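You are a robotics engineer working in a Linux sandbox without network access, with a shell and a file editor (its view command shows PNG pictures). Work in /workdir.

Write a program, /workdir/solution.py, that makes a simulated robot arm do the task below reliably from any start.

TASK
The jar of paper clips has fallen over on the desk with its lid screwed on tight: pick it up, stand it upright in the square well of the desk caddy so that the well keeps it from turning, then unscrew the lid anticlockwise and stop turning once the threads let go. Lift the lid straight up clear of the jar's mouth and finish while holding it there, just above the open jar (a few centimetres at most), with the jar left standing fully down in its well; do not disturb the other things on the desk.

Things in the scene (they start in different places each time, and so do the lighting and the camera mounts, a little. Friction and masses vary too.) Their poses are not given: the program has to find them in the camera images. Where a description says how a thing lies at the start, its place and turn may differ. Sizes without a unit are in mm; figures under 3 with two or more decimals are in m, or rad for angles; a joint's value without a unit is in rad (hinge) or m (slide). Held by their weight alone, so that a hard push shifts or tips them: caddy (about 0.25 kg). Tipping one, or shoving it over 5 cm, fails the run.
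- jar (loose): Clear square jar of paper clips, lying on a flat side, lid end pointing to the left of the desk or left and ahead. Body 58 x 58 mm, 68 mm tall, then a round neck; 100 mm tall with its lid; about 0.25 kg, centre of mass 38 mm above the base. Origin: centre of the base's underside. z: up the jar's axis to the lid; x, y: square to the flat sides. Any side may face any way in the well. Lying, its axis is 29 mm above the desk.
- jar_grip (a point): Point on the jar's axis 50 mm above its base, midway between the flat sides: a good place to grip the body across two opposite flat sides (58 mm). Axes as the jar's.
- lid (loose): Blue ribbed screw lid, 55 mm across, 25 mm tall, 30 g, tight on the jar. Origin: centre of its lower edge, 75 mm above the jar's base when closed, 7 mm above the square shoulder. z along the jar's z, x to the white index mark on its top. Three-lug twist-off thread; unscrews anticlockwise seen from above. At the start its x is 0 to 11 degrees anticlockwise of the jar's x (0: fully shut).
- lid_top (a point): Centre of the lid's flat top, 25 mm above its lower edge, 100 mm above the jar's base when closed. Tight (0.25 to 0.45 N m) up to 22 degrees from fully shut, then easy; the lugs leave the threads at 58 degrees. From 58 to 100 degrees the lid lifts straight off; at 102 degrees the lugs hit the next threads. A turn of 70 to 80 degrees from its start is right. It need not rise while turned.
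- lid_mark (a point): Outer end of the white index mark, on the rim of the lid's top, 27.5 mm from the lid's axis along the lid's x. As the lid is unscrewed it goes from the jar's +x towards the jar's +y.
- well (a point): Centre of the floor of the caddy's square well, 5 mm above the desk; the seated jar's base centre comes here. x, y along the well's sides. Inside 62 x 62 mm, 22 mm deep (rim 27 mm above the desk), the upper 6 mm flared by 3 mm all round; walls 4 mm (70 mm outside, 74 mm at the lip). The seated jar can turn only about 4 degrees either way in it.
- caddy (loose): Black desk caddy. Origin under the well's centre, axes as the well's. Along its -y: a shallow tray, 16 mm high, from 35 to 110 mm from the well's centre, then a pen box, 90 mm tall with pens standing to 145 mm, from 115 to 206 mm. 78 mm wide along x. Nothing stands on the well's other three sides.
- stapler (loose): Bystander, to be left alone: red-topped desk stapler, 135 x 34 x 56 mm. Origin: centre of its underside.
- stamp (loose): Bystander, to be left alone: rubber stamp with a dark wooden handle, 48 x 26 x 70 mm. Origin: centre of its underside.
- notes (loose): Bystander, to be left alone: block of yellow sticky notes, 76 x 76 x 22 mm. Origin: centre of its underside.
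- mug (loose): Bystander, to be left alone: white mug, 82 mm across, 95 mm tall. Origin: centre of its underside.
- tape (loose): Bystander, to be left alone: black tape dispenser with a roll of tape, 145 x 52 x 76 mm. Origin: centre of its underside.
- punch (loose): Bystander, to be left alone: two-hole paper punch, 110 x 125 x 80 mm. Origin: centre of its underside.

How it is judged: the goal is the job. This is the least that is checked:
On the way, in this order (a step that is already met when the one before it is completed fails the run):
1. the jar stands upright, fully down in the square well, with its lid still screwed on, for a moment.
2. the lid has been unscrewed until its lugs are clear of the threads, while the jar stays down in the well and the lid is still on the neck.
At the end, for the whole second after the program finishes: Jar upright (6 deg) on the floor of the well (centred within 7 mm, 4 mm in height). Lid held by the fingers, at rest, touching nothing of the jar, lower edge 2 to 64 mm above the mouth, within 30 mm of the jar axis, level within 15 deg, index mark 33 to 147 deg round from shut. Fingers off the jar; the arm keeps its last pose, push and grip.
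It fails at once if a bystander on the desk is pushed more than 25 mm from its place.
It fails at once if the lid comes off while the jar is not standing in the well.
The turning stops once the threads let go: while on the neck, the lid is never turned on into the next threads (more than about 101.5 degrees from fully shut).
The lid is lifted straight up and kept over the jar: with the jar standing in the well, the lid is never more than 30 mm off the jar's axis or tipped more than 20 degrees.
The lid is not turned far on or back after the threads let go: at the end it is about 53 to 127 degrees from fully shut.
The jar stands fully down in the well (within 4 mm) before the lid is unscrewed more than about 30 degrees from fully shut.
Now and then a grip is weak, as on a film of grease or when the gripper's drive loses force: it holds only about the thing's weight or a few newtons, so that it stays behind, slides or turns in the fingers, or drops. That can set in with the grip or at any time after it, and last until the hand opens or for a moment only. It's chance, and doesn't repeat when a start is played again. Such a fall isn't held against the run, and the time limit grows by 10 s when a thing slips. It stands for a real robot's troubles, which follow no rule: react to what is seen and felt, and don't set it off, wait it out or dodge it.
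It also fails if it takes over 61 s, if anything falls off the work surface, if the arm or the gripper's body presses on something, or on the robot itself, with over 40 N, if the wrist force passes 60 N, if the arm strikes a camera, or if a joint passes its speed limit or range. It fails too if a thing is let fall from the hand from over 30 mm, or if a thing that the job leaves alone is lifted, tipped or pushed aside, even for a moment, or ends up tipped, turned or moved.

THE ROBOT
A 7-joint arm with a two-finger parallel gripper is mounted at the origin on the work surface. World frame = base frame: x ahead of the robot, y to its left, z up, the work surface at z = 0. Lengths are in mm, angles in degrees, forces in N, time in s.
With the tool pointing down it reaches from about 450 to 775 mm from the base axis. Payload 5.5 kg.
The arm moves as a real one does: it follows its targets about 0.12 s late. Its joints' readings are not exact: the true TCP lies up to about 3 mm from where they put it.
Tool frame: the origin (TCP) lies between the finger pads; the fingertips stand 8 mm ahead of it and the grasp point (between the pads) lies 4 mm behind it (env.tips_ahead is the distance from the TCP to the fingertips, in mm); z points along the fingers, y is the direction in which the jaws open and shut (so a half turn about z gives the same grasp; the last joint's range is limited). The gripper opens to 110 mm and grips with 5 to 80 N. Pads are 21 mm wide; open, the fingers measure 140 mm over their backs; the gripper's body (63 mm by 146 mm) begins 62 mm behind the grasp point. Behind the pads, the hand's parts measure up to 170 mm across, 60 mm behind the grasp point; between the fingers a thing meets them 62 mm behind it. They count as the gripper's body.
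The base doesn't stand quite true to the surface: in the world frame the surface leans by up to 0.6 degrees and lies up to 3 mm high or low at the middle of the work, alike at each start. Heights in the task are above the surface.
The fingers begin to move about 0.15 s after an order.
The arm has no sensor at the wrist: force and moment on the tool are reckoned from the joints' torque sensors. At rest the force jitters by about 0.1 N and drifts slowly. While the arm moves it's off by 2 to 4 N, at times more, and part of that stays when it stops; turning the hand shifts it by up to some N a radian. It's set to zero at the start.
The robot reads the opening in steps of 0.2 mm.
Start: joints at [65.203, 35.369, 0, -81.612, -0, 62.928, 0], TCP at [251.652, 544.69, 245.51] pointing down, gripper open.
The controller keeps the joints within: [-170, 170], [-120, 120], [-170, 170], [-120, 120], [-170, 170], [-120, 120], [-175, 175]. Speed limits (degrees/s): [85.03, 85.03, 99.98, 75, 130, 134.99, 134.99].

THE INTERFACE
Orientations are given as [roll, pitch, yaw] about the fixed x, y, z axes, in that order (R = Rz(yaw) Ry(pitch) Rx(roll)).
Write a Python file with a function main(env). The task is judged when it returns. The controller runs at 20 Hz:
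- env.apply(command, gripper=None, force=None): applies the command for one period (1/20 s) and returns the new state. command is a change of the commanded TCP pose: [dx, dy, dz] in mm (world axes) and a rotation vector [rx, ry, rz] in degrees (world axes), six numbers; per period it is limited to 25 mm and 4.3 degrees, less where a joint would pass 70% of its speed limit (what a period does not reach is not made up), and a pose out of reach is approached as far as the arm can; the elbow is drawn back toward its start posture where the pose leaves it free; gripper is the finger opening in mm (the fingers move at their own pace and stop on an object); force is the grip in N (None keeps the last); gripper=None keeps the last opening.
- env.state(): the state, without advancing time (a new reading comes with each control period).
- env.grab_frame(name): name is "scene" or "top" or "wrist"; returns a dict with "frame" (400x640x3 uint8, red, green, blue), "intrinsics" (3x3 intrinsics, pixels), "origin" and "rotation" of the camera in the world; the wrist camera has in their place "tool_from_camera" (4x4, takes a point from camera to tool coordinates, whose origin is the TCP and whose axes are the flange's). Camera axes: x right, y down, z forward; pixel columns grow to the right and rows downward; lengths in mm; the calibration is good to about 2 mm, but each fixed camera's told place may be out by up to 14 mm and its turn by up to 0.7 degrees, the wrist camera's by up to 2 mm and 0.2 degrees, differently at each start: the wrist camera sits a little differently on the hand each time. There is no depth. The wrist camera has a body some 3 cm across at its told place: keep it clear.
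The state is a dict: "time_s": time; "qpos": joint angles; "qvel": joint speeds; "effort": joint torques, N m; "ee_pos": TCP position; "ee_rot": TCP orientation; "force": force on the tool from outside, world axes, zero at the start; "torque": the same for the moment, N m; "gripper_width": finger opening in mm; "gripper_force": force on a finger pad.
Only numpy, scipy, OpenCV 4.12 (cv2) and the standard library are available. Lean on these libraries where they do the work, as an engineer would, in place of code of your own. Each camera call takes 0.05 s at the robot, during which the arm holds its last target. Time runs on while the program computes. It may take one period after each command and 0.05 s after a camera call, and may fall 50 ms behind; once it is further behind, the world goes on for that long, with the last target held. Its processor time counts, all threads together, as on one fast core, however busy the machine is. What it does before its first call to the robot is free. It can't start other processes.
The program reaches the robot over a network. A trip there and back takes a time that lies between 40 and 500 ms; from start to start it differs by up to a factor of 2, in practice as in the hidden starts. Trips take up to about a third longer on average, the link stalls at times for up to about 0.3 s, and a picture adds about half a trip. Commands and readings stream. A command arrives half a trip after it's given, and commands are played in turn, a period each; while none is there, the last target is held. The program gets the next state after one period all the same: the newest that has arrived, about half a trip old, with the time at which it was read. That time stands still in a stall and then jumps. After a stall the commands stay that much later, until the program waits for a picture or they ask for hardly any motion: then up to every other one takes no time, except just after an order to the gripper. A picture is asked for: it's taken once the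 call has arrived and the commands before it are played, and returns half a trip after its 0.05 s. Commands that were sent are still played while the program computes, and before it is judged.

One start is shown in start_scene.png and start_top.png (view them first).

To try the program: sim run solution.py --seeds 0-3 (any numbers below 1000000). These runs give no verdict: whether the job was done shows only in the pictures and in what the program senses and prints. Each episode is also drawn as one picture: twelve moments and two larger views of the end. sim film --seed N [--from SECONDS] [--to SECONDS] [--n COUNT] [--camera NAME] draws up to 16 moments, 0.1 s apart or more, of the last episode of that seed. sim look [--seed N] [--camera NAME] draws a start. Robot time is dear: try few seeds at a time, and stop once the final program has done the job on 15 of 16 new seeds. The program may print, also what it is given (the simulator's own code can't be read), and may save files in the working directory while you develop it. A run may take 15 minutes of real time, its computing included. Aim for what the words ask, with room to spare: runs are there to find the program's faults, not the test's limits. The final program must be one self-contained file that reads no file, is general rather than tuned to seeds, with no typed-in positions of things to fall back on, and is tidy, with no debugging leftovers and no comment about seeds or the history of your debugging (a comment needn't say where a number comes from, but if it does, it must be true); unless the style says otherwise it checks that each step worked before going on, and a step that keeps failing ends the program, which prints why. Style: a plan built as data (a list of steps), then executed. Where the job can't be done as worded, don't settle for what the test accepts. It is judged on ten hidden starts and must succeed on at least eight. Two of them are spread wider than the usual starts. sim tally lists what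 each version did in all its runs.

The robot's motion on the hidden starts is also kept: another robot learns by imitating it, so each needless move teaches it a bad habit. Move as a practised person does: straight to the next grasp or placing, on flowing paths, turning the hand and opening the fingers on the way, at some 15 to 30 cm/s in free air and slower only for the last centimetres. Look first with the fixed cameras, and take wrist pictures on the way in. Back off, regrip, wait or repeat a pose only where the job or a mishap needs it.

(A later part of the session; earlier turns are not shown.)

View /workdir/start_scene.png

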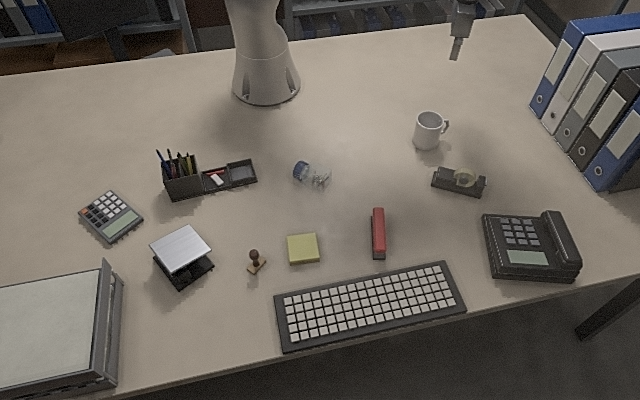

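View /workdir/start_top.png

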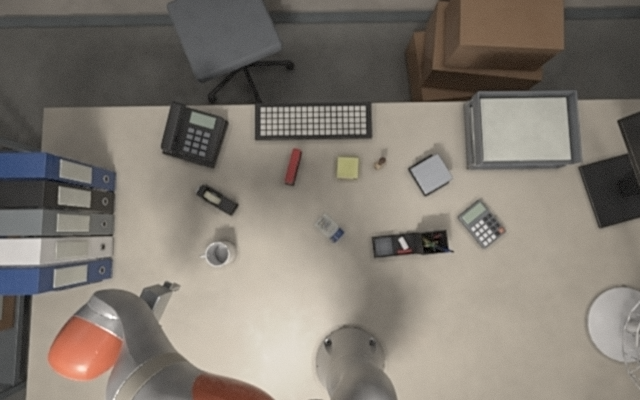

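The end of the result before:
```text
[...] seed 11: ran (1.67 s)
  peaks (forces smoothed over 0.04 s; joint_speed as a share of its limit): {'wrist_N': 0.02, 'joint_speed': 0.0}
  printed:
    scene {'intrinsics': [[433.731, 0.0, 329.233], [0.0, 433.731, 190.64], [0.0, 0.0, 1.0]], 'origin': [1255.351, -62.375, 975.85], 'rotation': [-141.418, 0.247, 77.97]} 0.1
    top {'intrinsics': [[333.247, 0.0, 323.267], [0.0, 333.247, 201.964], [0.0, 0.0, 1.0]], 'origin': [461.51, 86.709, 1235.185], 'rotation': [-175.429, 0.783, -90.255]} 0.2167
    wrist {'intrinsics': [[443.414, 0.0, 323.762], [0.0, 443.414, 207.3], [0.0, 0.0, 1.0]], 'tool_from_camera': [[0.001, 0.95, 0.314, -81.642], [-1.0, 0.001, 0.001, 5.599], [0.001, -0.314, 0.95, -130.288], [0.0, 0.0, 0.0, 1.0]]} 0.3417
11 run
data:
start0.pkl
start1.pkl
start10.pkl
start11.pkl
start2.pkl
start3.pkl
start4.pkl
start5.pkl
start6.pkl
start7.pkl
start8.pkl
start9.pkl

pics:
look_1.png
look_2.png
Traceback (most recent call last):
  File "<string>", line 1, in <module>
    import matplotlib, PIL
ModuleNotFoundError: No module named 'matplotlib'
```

```bash
cd /workdir; cat > dev/rect.py <<'E'
import numpy as np, pickle, cv2,sys
from scipy.spatial.transform import Rotation as Ro
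def rect(f,z=15,res=1.5):
    R=Ro.from_euler('xyz',f['rotation'],degrees=True).as_matrix()
    X,Y=np.meshgrid(np.arange(850,250,-res),np.arange(450,-500,-res),indexing='ij')
    P=(np.stack([X,Y,X*0+z],-1)-f['origin'])@R@np.array(f['intrinsics']).T
    uv=(P[...,:2]/P[...,2:]).astype(np.float32)
    return cv2.remap(f['frame'][...,::-1],uv[...,0],uv[...,1],cv2.INTER_CUBIC)
for cam in('top','scene'):
    ims=[rect(pickle.load(open(f'data/start{k}.pkl','rb'))[cam]) for k in range(12)]
    cv2.imwrite(f'pics/r_{cam}.png',np.vstack([np.hstack(ims[i:i+3]) for i in range(0,12,3)]))
E
python3 dev/rect.py
```

View /workdir/pics/r_top.png

View /workdir/pics/r_scene.png

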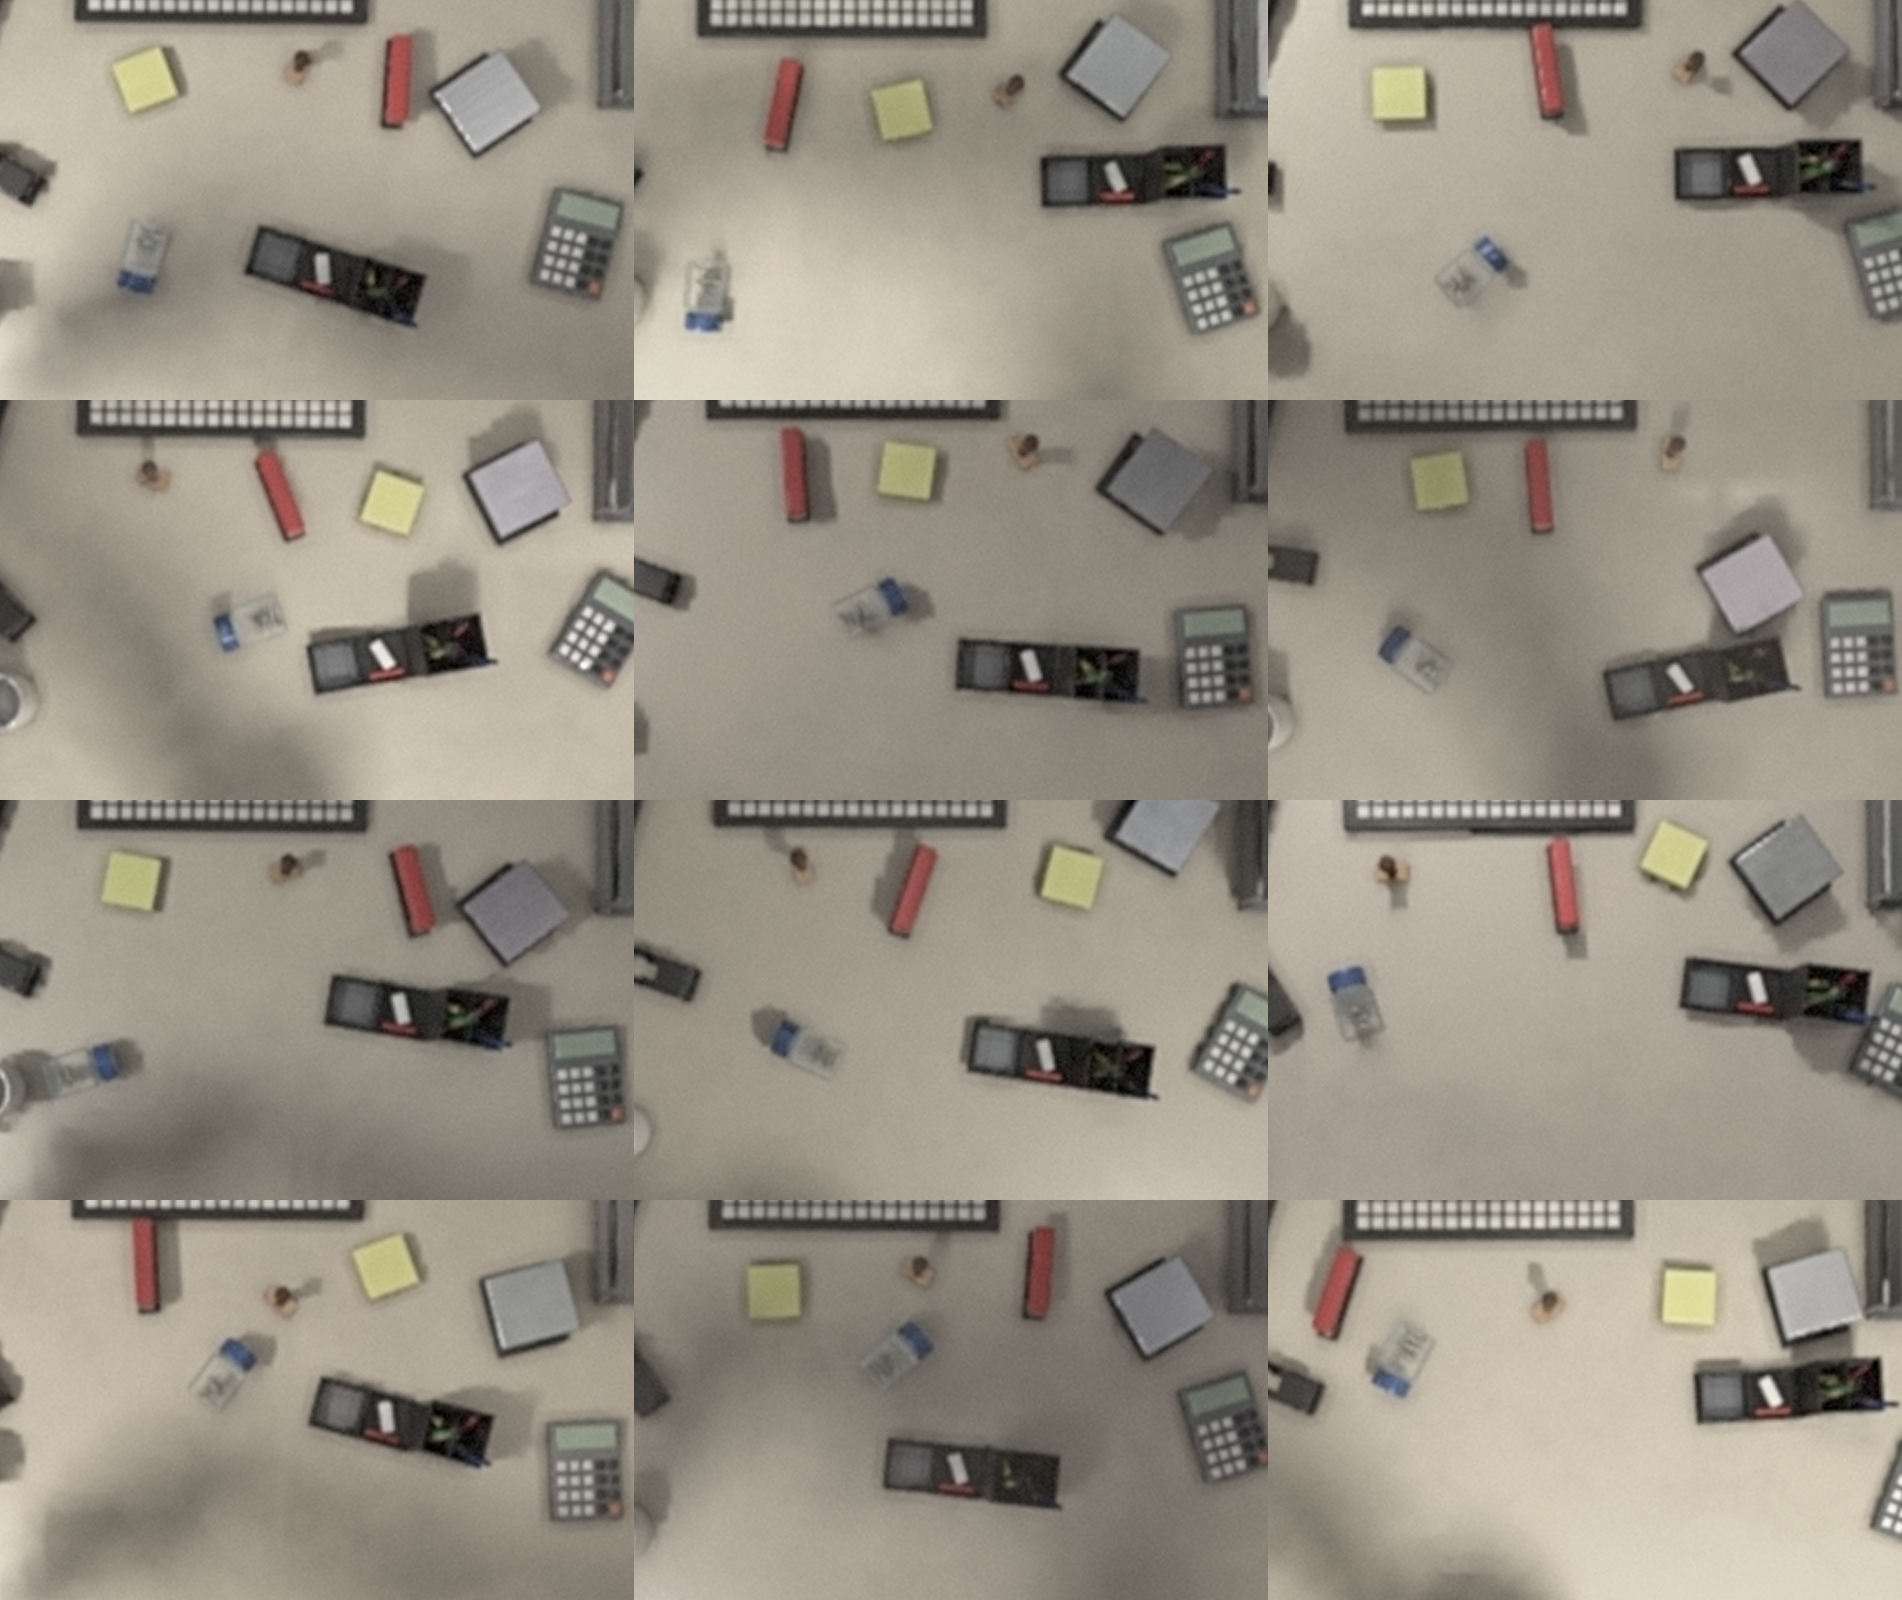

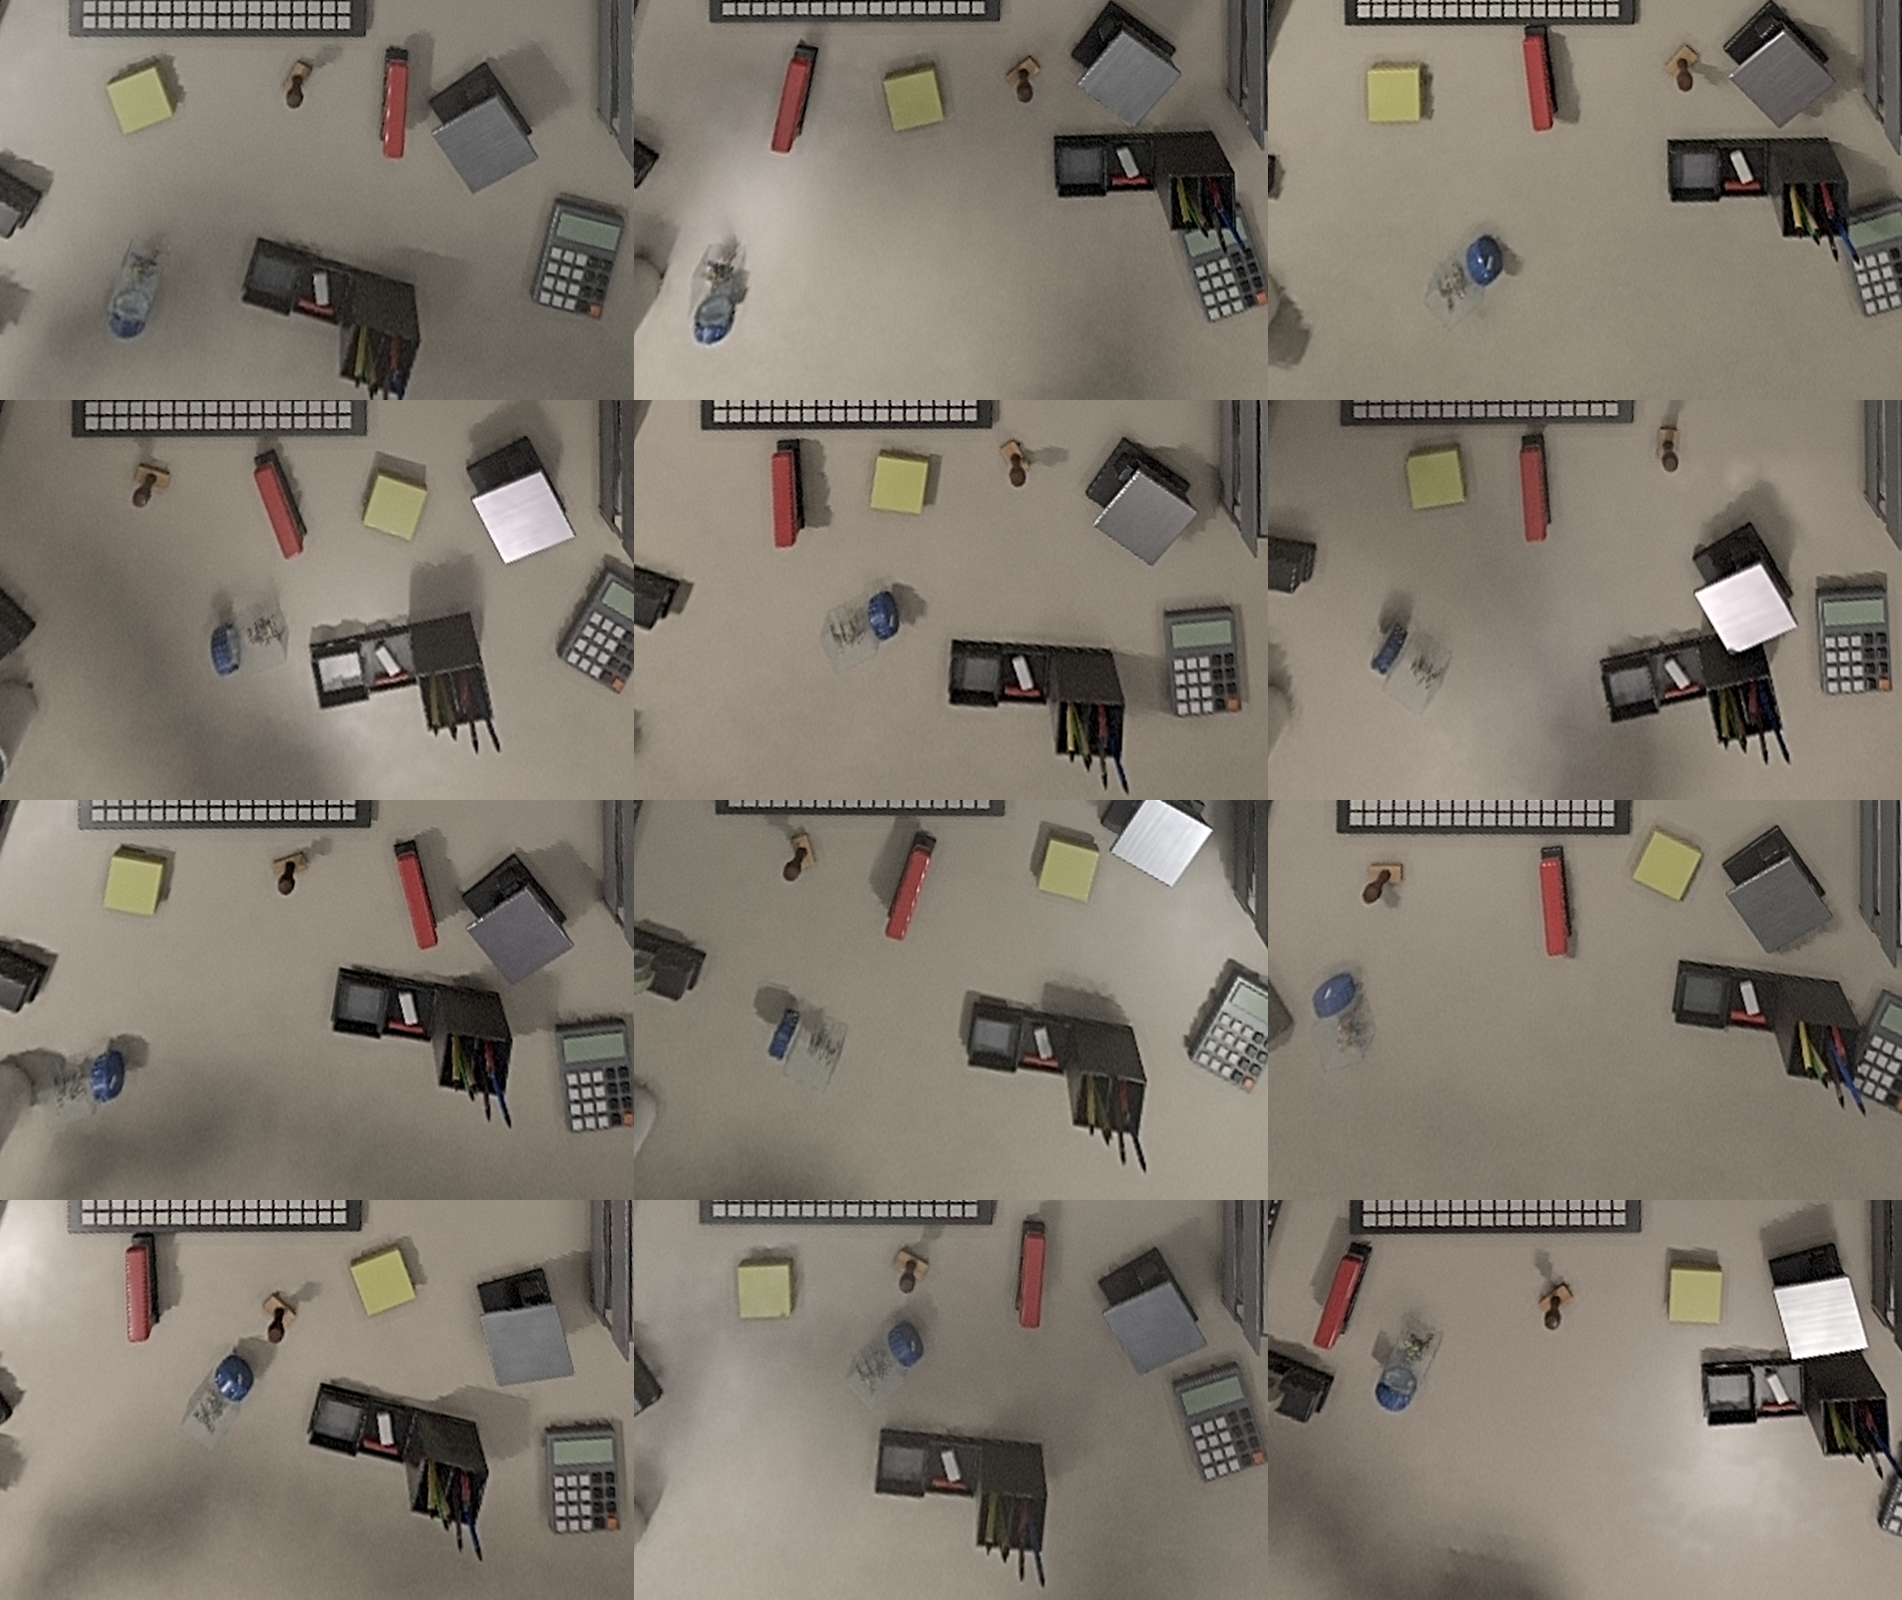

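```bash
cd /workdir; cat > dev/explore.py <<'E'
import numpy as np, pickle
from scipy.spatial.transform import Rotation as Ro
def toolR(hand_az,tilt,flip=False):
    h=np.array([np.cos(np.radians(hand_az)),np.sin(np.radians(hand_az)),0]);t=np.radians(tilt)
    z=-(np.cos(t)*np.array([0,0,1])+np.sin(t)*h); x=np.cos(t)*h-np.sin(t)*np.array([0,0,1])
    if flip:x=-x
    return Ro.from_matrix(np.c_[x,np.cross(z,x),z])
def main(env):
    s=env.state(); p=s['ee_pos'].copy(); R=Ro.from_euler('xyz',s['ee_rot'],degrees=True)
    log=[];pics=[]
    def ap(c,**k):
        s=env.apply(c,**k); log.append((p.copy(),R.as_matrix(),s)); return s
    def go(p1,R1,T,hold=12):
        nonlocal p,R
        p0,R0=p,R; rv=(R1*R0.inv()).as_rotvec(); n=int(T*20)
        for i in range(1,n+1):
            u=i/n;u=u*u*(3-2*u)
            pn=p0+u*(np.array(p1)-p0);Rn=Ro.from_rotvec(u*rv)*R0
            c=np.r_[pn-p,(Rn*R.inv()).as_rotvec(degrees=True)];p,R=pn,Rn;ap(c)
        for i in range(hold):ap(np.zeros(6))
        f=env.grab_frame('wrist');pics.append((f,env.state(),env.grab_frame('top'),env.grab_frame('scene')))
        s=env.state();print(np.round(s['qpos'],1),np.round(s['ee_pos']-p,2),np.round(s['force'],1))
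    a=np.array([np.cos(np.radians(108)),np.sin(np.radians(108)),0])
    J=np.array([515,75,29.])
    go(J+[0,0,170]+a*60,toolR(108,20),3.5)
    go(J+[0,0,80]+a*80,toolR(108,45),2)
    go([450,10,170],toolR(97,45),2)
    go([455,-45,130],toolR(97,45),1.5)
    go([455,-45,180],toolR(187,0),2.5)
    go([455,-45,150],toolR(277,0),2.5)
    go([450,10,170],toolR(97,50,True),2.5)
    go([455,-45,130],toolR(97,50,True),1.5,60)
    pickle.dump((log,pics),open('data/explore.pkl','wb'))
E
sim run dev/explore.py --seeds 3; python3 - <<'E'
import pickle,cv2,numpy as np
log,pics=pickle.load(open('/workdir/data/explore.pkl','rb'))
ims=[p[0]['frame'][...,::-1] for p in pics]
cv2.imwrite('/workdir/pics/e.png',np.vstack([np.hstack(ims[i:i+2]) for i in range(0,8,2)]))
E
```

View /workdir/pics/e.png

```text
seed 3: ran (29.67 s, 0.05 s of it while the program computed)
  peaks (forces smoothed over 0.04 s; joint_speed as a share of its limit): {'wrist_N': 0.9, 'joint_speed': 0.7}
  printed:
    [  45.9   33.6  -27.5 -100.2   -6.6   51.1   98.5] [ 0.01 -0.01  0.  ] [-2.8 -2.6 -1.4]
    [ 57.9  53.3 -27.8 -96.  -25.2  53.6 127.7] [ 0. -0. -0.] [-1.4 -1.9  1.8]
    [  49.1   40.6  -30.1 -109.7  -30.8   52.1  129. ] [ 0. -0.  0.] [-1.3 -2.2 -0.3]
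    [  42.6   44.7  -29.6 -112.2  -35.5   43.4  131.4] [0.01 0.   0.  ] [-1.2 -1.9 -0.8]
    [ -16.2   25.9   13.7 -110.    -9.3   44.7   -3.3] [ 5.57  1.14 -0.3 ] [ 1.8 -2.2 -1.2]
    [ -22.8   30.    21.3 -111.   -15.4   41.1  -88.5] [ 5.56  1.12 -0.3 ] [-1.2 -0.4 -0.2]
    [  35.5   39.7  -10.5 -108.4  -46.6   61.6  -36.1] [ 5.57  1.12 -0.3 ] [-0.6 -1.4 -2.4]
    [  37.5   45.1  -20.8 -111.   -46.3   49.8  -37.3] [ 5.56  1.11 -0.3 ] [-1.3  0.7 -2.2]
seed 3 drawn, picture: /workdir/pics/film_13_3.png
1 run
```

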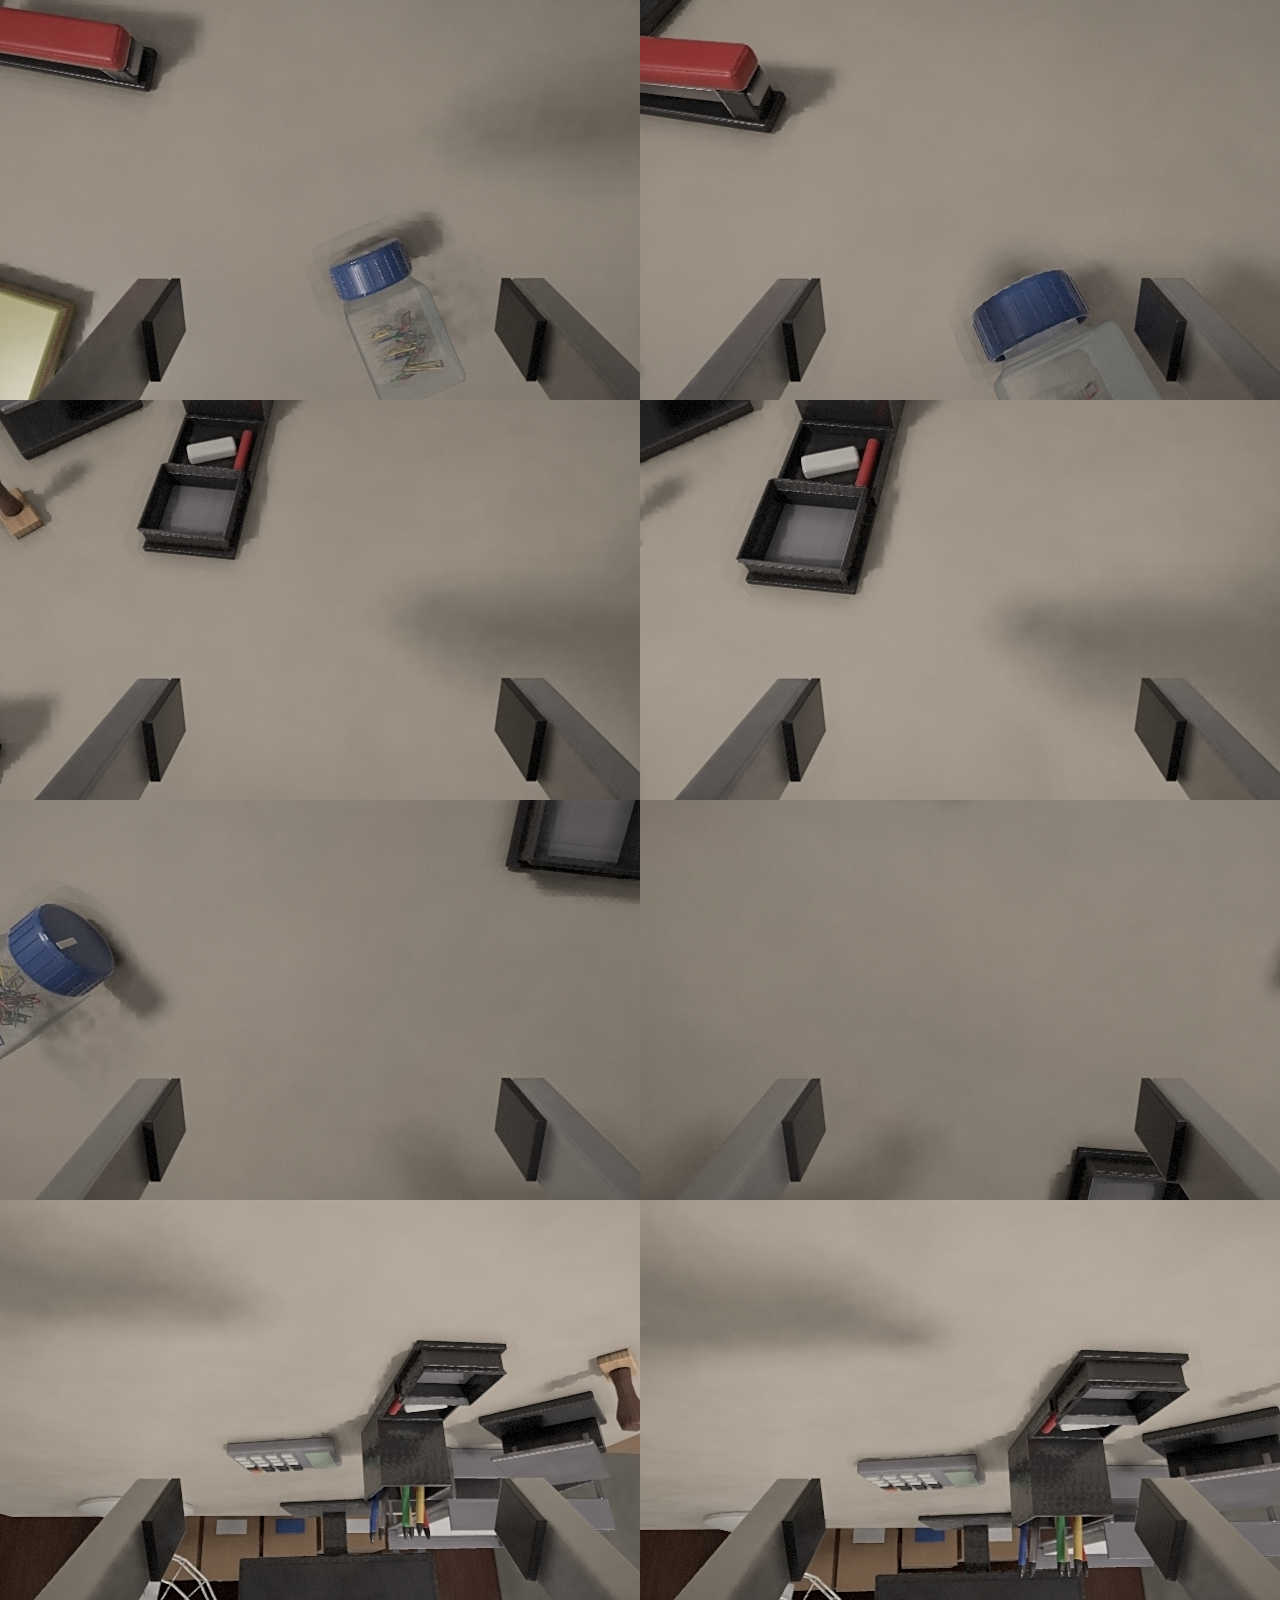

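```bash
cd /workdir; cat > dev/kin.py <<'E'
import numpy as np,pickle
from scipy.spatial.transform import Rotation as Ro
AX=[(2,1),(1,1),(2,1),(1,-1),(2,1),(1,1),(2,1)]
LEN=[360,0,420,0,400,0,275.5]
def fk(q):
    R=np.eye(3);p=np.zeros(3);A=[];O=[]
    for (k,sg),L,t in zip(AX,LEN,q):
        e=np.zeros(3);e[k]=sg;A.append(R@e);O.append(p)
        R=R@Ro.from_rotvec(e*t).as_matrix();p=p+R[:,2]*L
    A=np.array(A);O=np.array(O)
    return p,R,np.vstack([np.cross(A,p-O).T/1000,A.T])
if __name__=='__main__':
    log,pics=pickle.load(open('data/explore.pkl','rb'))
    q0=np.radians([65.203,35.369,0,-81.612,0,62.928,0])
    prev=None
    for i,(p,R,s) in enumerate(log):
        q=np.radians(s['qpos']);pp,RR,J=fk(q)
        n=np.linalg.svd(J)[2][-1];n*=np.sign(n[2])
        if i%6==0:print(i,s['time_s'],np.round(pp-s['ee_pos'],2),np.round((Ro.from_matrix(RR).inv()*Ro.from_euler('xyz',s['ee_rot'],degrees=True)).as_rotvec(degrees=True),2),'lag',np.round(np.linalg.norm(p-s['ee_pos']),1),'nerr %.3f q3 %.3f nvel %.3f'%(n@(q0-q),q[2],n@np.radians(s['qvel'])),np.round(s['force'],1))
        prev=q
E
python3 dev/kin.py
```

View /workdir/pics/film_13_3.png

```text
0 0.025 [0. 0. 0.] [-0.  0. -0.] lag 0.3 nerr 0.000 q3 -0.000 nvel 0.000 [ 0. -0. -0.]
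6 0.325 [0. 0. 0.] [-0.  0. -0.] lag 9.2 nerr -0.000 q3 -0.007 nvel 0.001 [-0.1  0.1  0. ]
12 0.625 [0. 0. 0.] [-0.  0. -0.] lag 18.1 nerr -0.003 q3 -0.039 nvel 0.014 [-0.7 -0.8 -1.8]
18 0.9333 [0. 0. 0.] [-0.  0. -0.] lag 23.9 nerr -0.011 q3 -0.097 nvel 0.033 [-0.  -0.5 -2.3]
24 1.225 [ 0. -0.  0.] [-0.  0. -0.] lag 30.1 nerr -0.026 q3 -0.168 nvel 0.057 [-0.2 -1.7 -1.6]
30 1.5333 [0. 0. 0.] [-0.  0. -0.] lag 31.4 nerr -0.053 q3 -0.254 nvel 0.086 [-0.3 -1.7 -1.2]
36 1.8333 [0. 0. 0.] [ 0.  0. -0.] lag 32.3 nerr -0.095 q3 -0.340 nvel 0.114 [-0.4 -1.8 -1.5]
42 2.1333 [ 0. -0.  0.] [ 0.  0. -0.] lag 31.3 nerr -0.155 q3 -0.421 nvel 0.126 [-1.  -3.2 -1.7]
48 2.425 [ 0. -0.  0.] [ 0.  0. -0.] lag 29.9 nerr -0.225 q3 -0.488 nvel 0.138 [-0.1 -2.7 -2.1]
54 2.725 [ 0. -0.  0.] [ 0.  0. -0.] lag 24.9 nerr -0.302 q3 -0.536 nvel 0.171 [-0.1 -3.4 -1.4]
60 3.025 [0. 0. 0.] [ 0.  0. -0.] lag 17.8 nerr -0.375 q3 -0.560 nvel 0.184 [-0.1 -2.9 -2. ]
66 3.3333 [ 0. -0.  0.] [ 0.  0. -0.] lag 8.3 nerr -0.437 q3 -0.561 nvel 0.184 [-1.8 -3.3 -1.1]
72 3.6333 [ 0. -0.  0.] [ 0.  0. -0.] lag 0.3 nerr -0.485 q3 -0.541 nvel 0.175 [-1.8 -2.9 -1.9]
78 3.9333 [ 0. -0.  0.] [ 0.  0. -0.] lag 0.0 nerr -0.523 q3 -0.509 nvel 0.160 [-2.4 -2.4 -1.5]
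84 4.5917 [ 0. -0.  0.] [ 0.  0. -0.] lag 1.4 nerr -0.561 q3 -0.478 nvel 0.087 [-2.6 -3.1 -0.8]
90 4.8917 [ 0. -0.  0.] [ 0.  0. -0.] lag 6.4 nerr -0.602 q3 -0.465 nvel 0.132 [-2.2 -2.3  0.2]
96 5.1917 [ 0. -0.  0.] [ 0.  0. -0.] lag 9.5 nerr -0.661 q3 -0.468 nvel 0.117 [-1.  -2.2 -0.4]
102 5.4833 [0. 0. 0.] [ 0.  0. -0.] lag 11.3 nerr -0.721 q3 -0.483 nvel 0.101 [-0.9 -3.8  0.2]
108 5.7917 [ 0. -0.  0.] [ 0.  0. -0.] lag 10.0 nerr -0.776 q3 -0.500 nvel 0.090 [ 0.2 -3.  -0. ]
114 6.0917 [0. 0. 0.] [ 0.  0. -0.] lag 7.3 nerr -0.813 q3 -0.510 nvel 0.080 [-1.1 -1.8 -0. ]
120 6.3917 [0. 0. 0.] [ 0. -0. -0.] lag 2.7 nerr -0.835 q3 -0.511 nvel 0.072 [-1.2 -2.1 -0.2]
126 6.6833 [0. 0. 0.] [ 0.  0. -0.] lag 0.0 nerr -0.849 q3 -0.502 nvel 0.067 [-1.5 -1.7  1.7]
132 6.9917 [0. 0. 0.] [ 0.  0. -0.] lag 0.0 nerr -0.860 q3 -0.491 nvel 0.060 [-1.3 -2.   1.7]
138 7.675 [0. 0. 0.] [ 0.  0. -0.] lag 5.5 nerr -0.870 q3 -0.482 nvel 0.051 [-0.6 -1.1  1.7]
144 7.975 [0. 0. 0.] [ 0.  0. -0.] lag 13.7 nerr -0.880 q3 -0.483 nvel 0.053 [-0.8 -1.4 -1.6]
150 8.2833 [0. 0. 0.] [ 0.  0. -0.] lag 17.5 nerr -0.888 q3 -0.492 nvel 0.056 [-1.  -1.5 -1.1]
156 8.5667 [ 0. -0.  0.] [ 0.  0. -0.] lag 20.5 nerr -0.890 q3 -0.506 nvel 0.058 [-0.4 -1.  -1.6]
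162 8.8833 [ 0. -0.  0.] [ 0.  0. -0.] lag 16.1 nerr -0.887 q3 -0.524 nvel 0.059 [-1.5 -2.5 -0.8]
168 9.175 [ 0. -0.  0.] [ 0.  0. -0.] lag 11.1 nerr -0.882 q3 -0.537 nvel 0.063 [-1.8 -2.7 -0.9]
174 9.4833 [ 0. -0.  0.] [ 0.  0. -0.] lag 1.7 nerr -0.880 q3 -0.541 nvel 0.050 [-2.  -3.  -0.3]
180 9.7833 [ 0. -0.  0.] [ 0.  0. -0.] lag 0.0 nerr -0.885 q3 -0.533 nvel 0.038 [-1.1 -2.2 -0.3]
186 10.45 [ 0. -0.  0.] [ 0.  0. -0.] lag 0.2 nerr -0.889 q3 -0.526 nvel -0.001 [-1.2 -2.2 -0.2]
192 10.75 [ 0. -0.  0.] [ 0.  0. -0.] lag 5.8 nerr -0.902 q3 -0.521 nvel 0.045 [-0.6 -2.6 -0.8]
198 11.0417 [ 0. -0.  0.] [ 0.  0. -0.] lag 10.3 nerr -0.937 q3 -0.520 nvel 0.053 [-1.6 -2.9 -0.1]
204 11.35 [ 0. -0.  0.] [ 0.  0. -0.] lag 13.3 nerr -0.983 q3 -0.521 nvel 0.012 [-2.  -1.3 -1. ]
210 11.6417 [ 0. -0.  0.] [ 0.  0. -0.] lag 10.7 nerr -1.032 q3 -0.525 nvel 0.023 [-1.8 -2.  -0.1]
216 11.95 [ 0. -0.  0.] [ 0.  0. -0.] lag 2.3 nerr -1.069 q3 -0.528 nvel 0.012 [-0.4 -1.8 -1.2]
222 12.2417 [ 0. -0.  0.] [ 0.  0. -0.] lag 0.0 nerr -1.077 q3 -0.524 nvel 0.033 [-1.3 -2.  -0.8]
228 12.9667 [ 0. -0.  0.] [ 0.  0. -0.] lag 0.1 nerr -1.081 q3 -0.516 nvel -0.000 [-1.5 -2.  -1.1]
234 13.2583 [ 0. -0.  0.] [ 0.  0. -0.] lag 1.9 nerr -1.080 q3 -0.510 nvel 0.011 [-1.9 -2.9 -1.5]
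240 13.5667 [ 0. -0.  0.] [ 0.  0. -0.] lag 3.3 nerr -1.066 q3 -0.486 nvel 0.008 [-0.8 -1.7 -1.9]
246 13.8667 [ 0. -0.  0.] [ 0.  0. -0.] lag 4.4 nerr -1.043 q3 -0.429 nvel -0.005 [-0.4 -2.  -2.2]
252 14.1583 [ 0. -0.  0.] [-0.  0. -0.] lag 6.7 nerr -1.030 q3 -0.302 nvel 0.001 [-1.  -1.1 -1. ]
258 14.4667 [ 0. -0.  0.] [-0.  0.  0.] lag 7.3 nerr -1.039 q3 -0.101 nvel 0.004 [-0.9 -1.9 -1.2]
264 14.75 [ 0. -0.  0.] [-0.  0. -0.] lag 7.4 nerr -1.044 q3 0.090 nvel -0.044 [-0.8 -2.5 -2.2]
270 14.9333 [ 0. -0.  0.] [-0.  0. -0.] lag 8.2 nerr -1.032 q3 0.178 nvel -0.033 [-0.2 -2.5 -2.1]
276 15.3667 [ 0. -0.  0.] [-0.  0. -0.] lag 6.5 nerr -1.014 q3 0.258 nvel -0.082 [ 0.7 -2.6 -1.2]
282 15.6583 [ 0. -0.  0.] [-0.  0. -0.] lag 5.7 nerr -0.993 q3 0.283 nvel -0.109 [ 1.3 -2.  -1. ]
288 15.9583 [ 0. -0.  0.] [-0. -0.  0.] lag 5.7 nerr -0.963 q3 0.264 nvel -0.133 [ 2.1 -2.1 -1.1]
294 16.7917 [-0. -0.  0.] [-0.  0. -0.] lag 5.7 nerr -0.923 q3 0.236 nvel -0.033 [ 0.6 -2.5 -1.6]
300 17.0833 [ 0. -0.  0.] [-0. -0. -0.] lag 5.9 nerr -0.903 q3 0.247 nvel -0.038 [ 1.2 -1.8 -0.5]
306 17.3833 [-0. -0.  0.] [-0. -0. -0.] lag 6.1 nerr -0.871 q3 0.278 nvel -0.120 [-1.4 -0.6 -0.4]
312 17.6917 [ 0. -0.  0.] [-0. -0. -0.] lag 6.2 nerr -0.817 q3 0.315 nvel -0.130 [-0.2 -0.9 -0.6]
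318 17.9917 [ 0. -0.  0.] [-0. -0. -0.] lag 6.2 nerr -0.758 q3 0.360 nvel -0.112 [ 0.3 -0.6 -1.3]
324 18.2833 [-0. -0.  0.] [-0. -0. -0.] lag 6.1 nerr -0.704 q3 0.408 nvel -0.120 [ 0.8 -1.4 -0.5]
330 18.5833 [-0. -0.  0.] [-0. -0. -0.] lag 5.9 nerr -0.633 q3 0.436 nvel -0.163 [-0.6 -0.2 -1.7]
336 18.8833 [-0. -0. -0.] [ 0. -0. -0.] lag 5.7 nerr -0.564 q3 0.441 nvel -0.196 [-0.5 -0.  -1. ]
342 19.175 [ 0. -0. -0.] [ 0. -0. -0.] lag 5.7 nerr -0.517 q3 0.428 nvel -0.143 [-1.  -0.8 -1.1]
348 19.4917 [ 0. -0.  0.] [-0. -0. -0.] lag 5.7 nerr -0.474 q3 0.396 nvel -0.196 [-1.4 -1.  -0.2]
354 20.15 [-0. -0.  0.] [-0. -0. -0.] lag 5.6 nerr -0.441 q3 0.370 nvel -0.045 [-1.5 -1.1 -0.3]
360 20.4417 [-0. -0.  0.] [ 0. -0. -0.] lag 6.1 nerr -0.433 q3 0.330 nvel -0.124 [-1.3 -0.3 -2.3]
366 20.7417 [ 0. -0.  0.] [ 0. -0. -0.] lag 6.9 nerr -0.434 q3 0.247 nvel -0.055 [-1.7 -1.3 -0.8]
372 21.0417 [ 0. -0.  0.] [-0. -0. -0.] lag 7.5 nerr -0.449 q3 0.152 nvel -0.129 [-0.8 -0.5 -1.2]
378 21.35 [ 0. -0.  0.] [-0. -0. -0.] lag 7.5 nerr -0.442 q3 0.054 nvel -0.103 [ 0.  -1.5 -2.1]
384 21.6417 [ 0. -0.  0.] [-0. -0. -0.] lag 7.5 nerr -0.417 q3 -0.019 nvel -0.122 [-0.7 -0.8 -2.4]
390 21.95 [ 0. -0.  0.] [-0. -0. -0.] lag 6.8 nerr -0.386 q3 -0.074 nvel -0.080 [-1.1 -1.8 -1.9]
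396 22.2417 [ 0. -0.  0.] [-0. -0. -0.] lag 6.1 nerr -0.354 q3 -0.114 nvel -0.056 [-0.9 -1.1 -2.3]
402 22.55 [ 0. -0.  0.] [-0. -0. -0.] lag 5.7 nerr -0.321 q3 -0.146 nvel -0.113 [-1.1 -1.3 -2.5]
408 22.8417 [ 0. -0.  0.] [-0. -0. -0.] lag 5.7 nerr -0.298 q3 -0.162 nvel -0.047 [-0.9 -1.3 -2.5]
414 23.4917 [ 0. -0.  0.] [-0. -0. -0.] lag 5.7 nerr -0.266 q3 -0.183 nvel -0.000 [-0.8 -1.4 -2.4]
420 23.7917 [ 0. -0.  0.] [-0. -0. -0.] lag 8.7 nerr -0.252 q3 -0.194 nvel -0.059 [-1.7 -0.1 -1.7]
426 24.1 [ 0. -0.  0.] [-0. -0. -0.] lag 11.7 nerr -0.236 q3 -0.217 nvel -0.078 [-0.2  0.2 -2.4]
432 24.3917 [ 0. -0.  0.] [ 0. -0. -0.] lag 12.6 nerr -0.221 q3 -0.245 nvel -0.066 [-0.4  0.4 -2.2]
438 24.6917 [ 0. -0.  0.] [-0. -0. -0.] lag 10.0 nerr -0.208 q3 -0.271 nvel -0.046 [-1.4 -0.3 -2.2]
444 25.0 [ 0. -0.  0.] [-0. -0. -0.] lag 5.9 nerr -0.194 q3 -0.290 nvel -0.063 [-1.   0.4 -2.6]
450 25.3 [ 0. -0.  0.] [-0. -0. -0.] lag 5.7 nerr -0.176 q3 -0.303 nvel -0.039 [-1.2  1.4 -2. ]
456 25.6 [ 0. -0.  0.] [-0. -0. -0.] lag 5.7 nerr -0.162 q3 -0.311 nvel -0.014 [-1.2  1.2 -2.2]
462 25.8917 [ 0. -0.  0.] [-0. -0. -0.] lag 5.7 nerr -0.155 q3 -0.315 nvel -0.049 [-1.2  1.2 -1.8]
468 26.1833 [ 0. -0.  0.] [-0. -0. -0.] lag 5.7 nerr -0.141 q3 -0.324 nvel -0.037 [-1.   1.1 -1.8]
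474 26.4917 [ 0. -0.  0.] [-0. -0. -0.] lag 5.7 nerr -0.130 q3 -0.331 nvel -0.045 [-1.   1.1 -1.7]
480 26.7917 [ 0. -0.  0.] [-0. -0. -0.] lag 5.7 nerr -0.121 q3 -0.336 nvel -0.036 [-1.3  0.8 -2. ]
486 27.1 [ 0. -0.  0.] [-0. -0. -0.] lag 5.7 nerr -0.111 q3 -0.342 nvel -0.036 [-1.2  1.  -1.9]
492 27.4 [ 0. -0.  0.] [-0. -0. -0.] lag 5.7 nerr -0.097 q3 -0.350 nvel -0.044 [-1.   0.9 -2.1]
498 27.7 [ 0. -0.  0.] [-0. -0. -0.] lag 5.7 nerr -0.088 q3 -0.356 nvel -0.031 [-1.1  0.8 -2.1]
```

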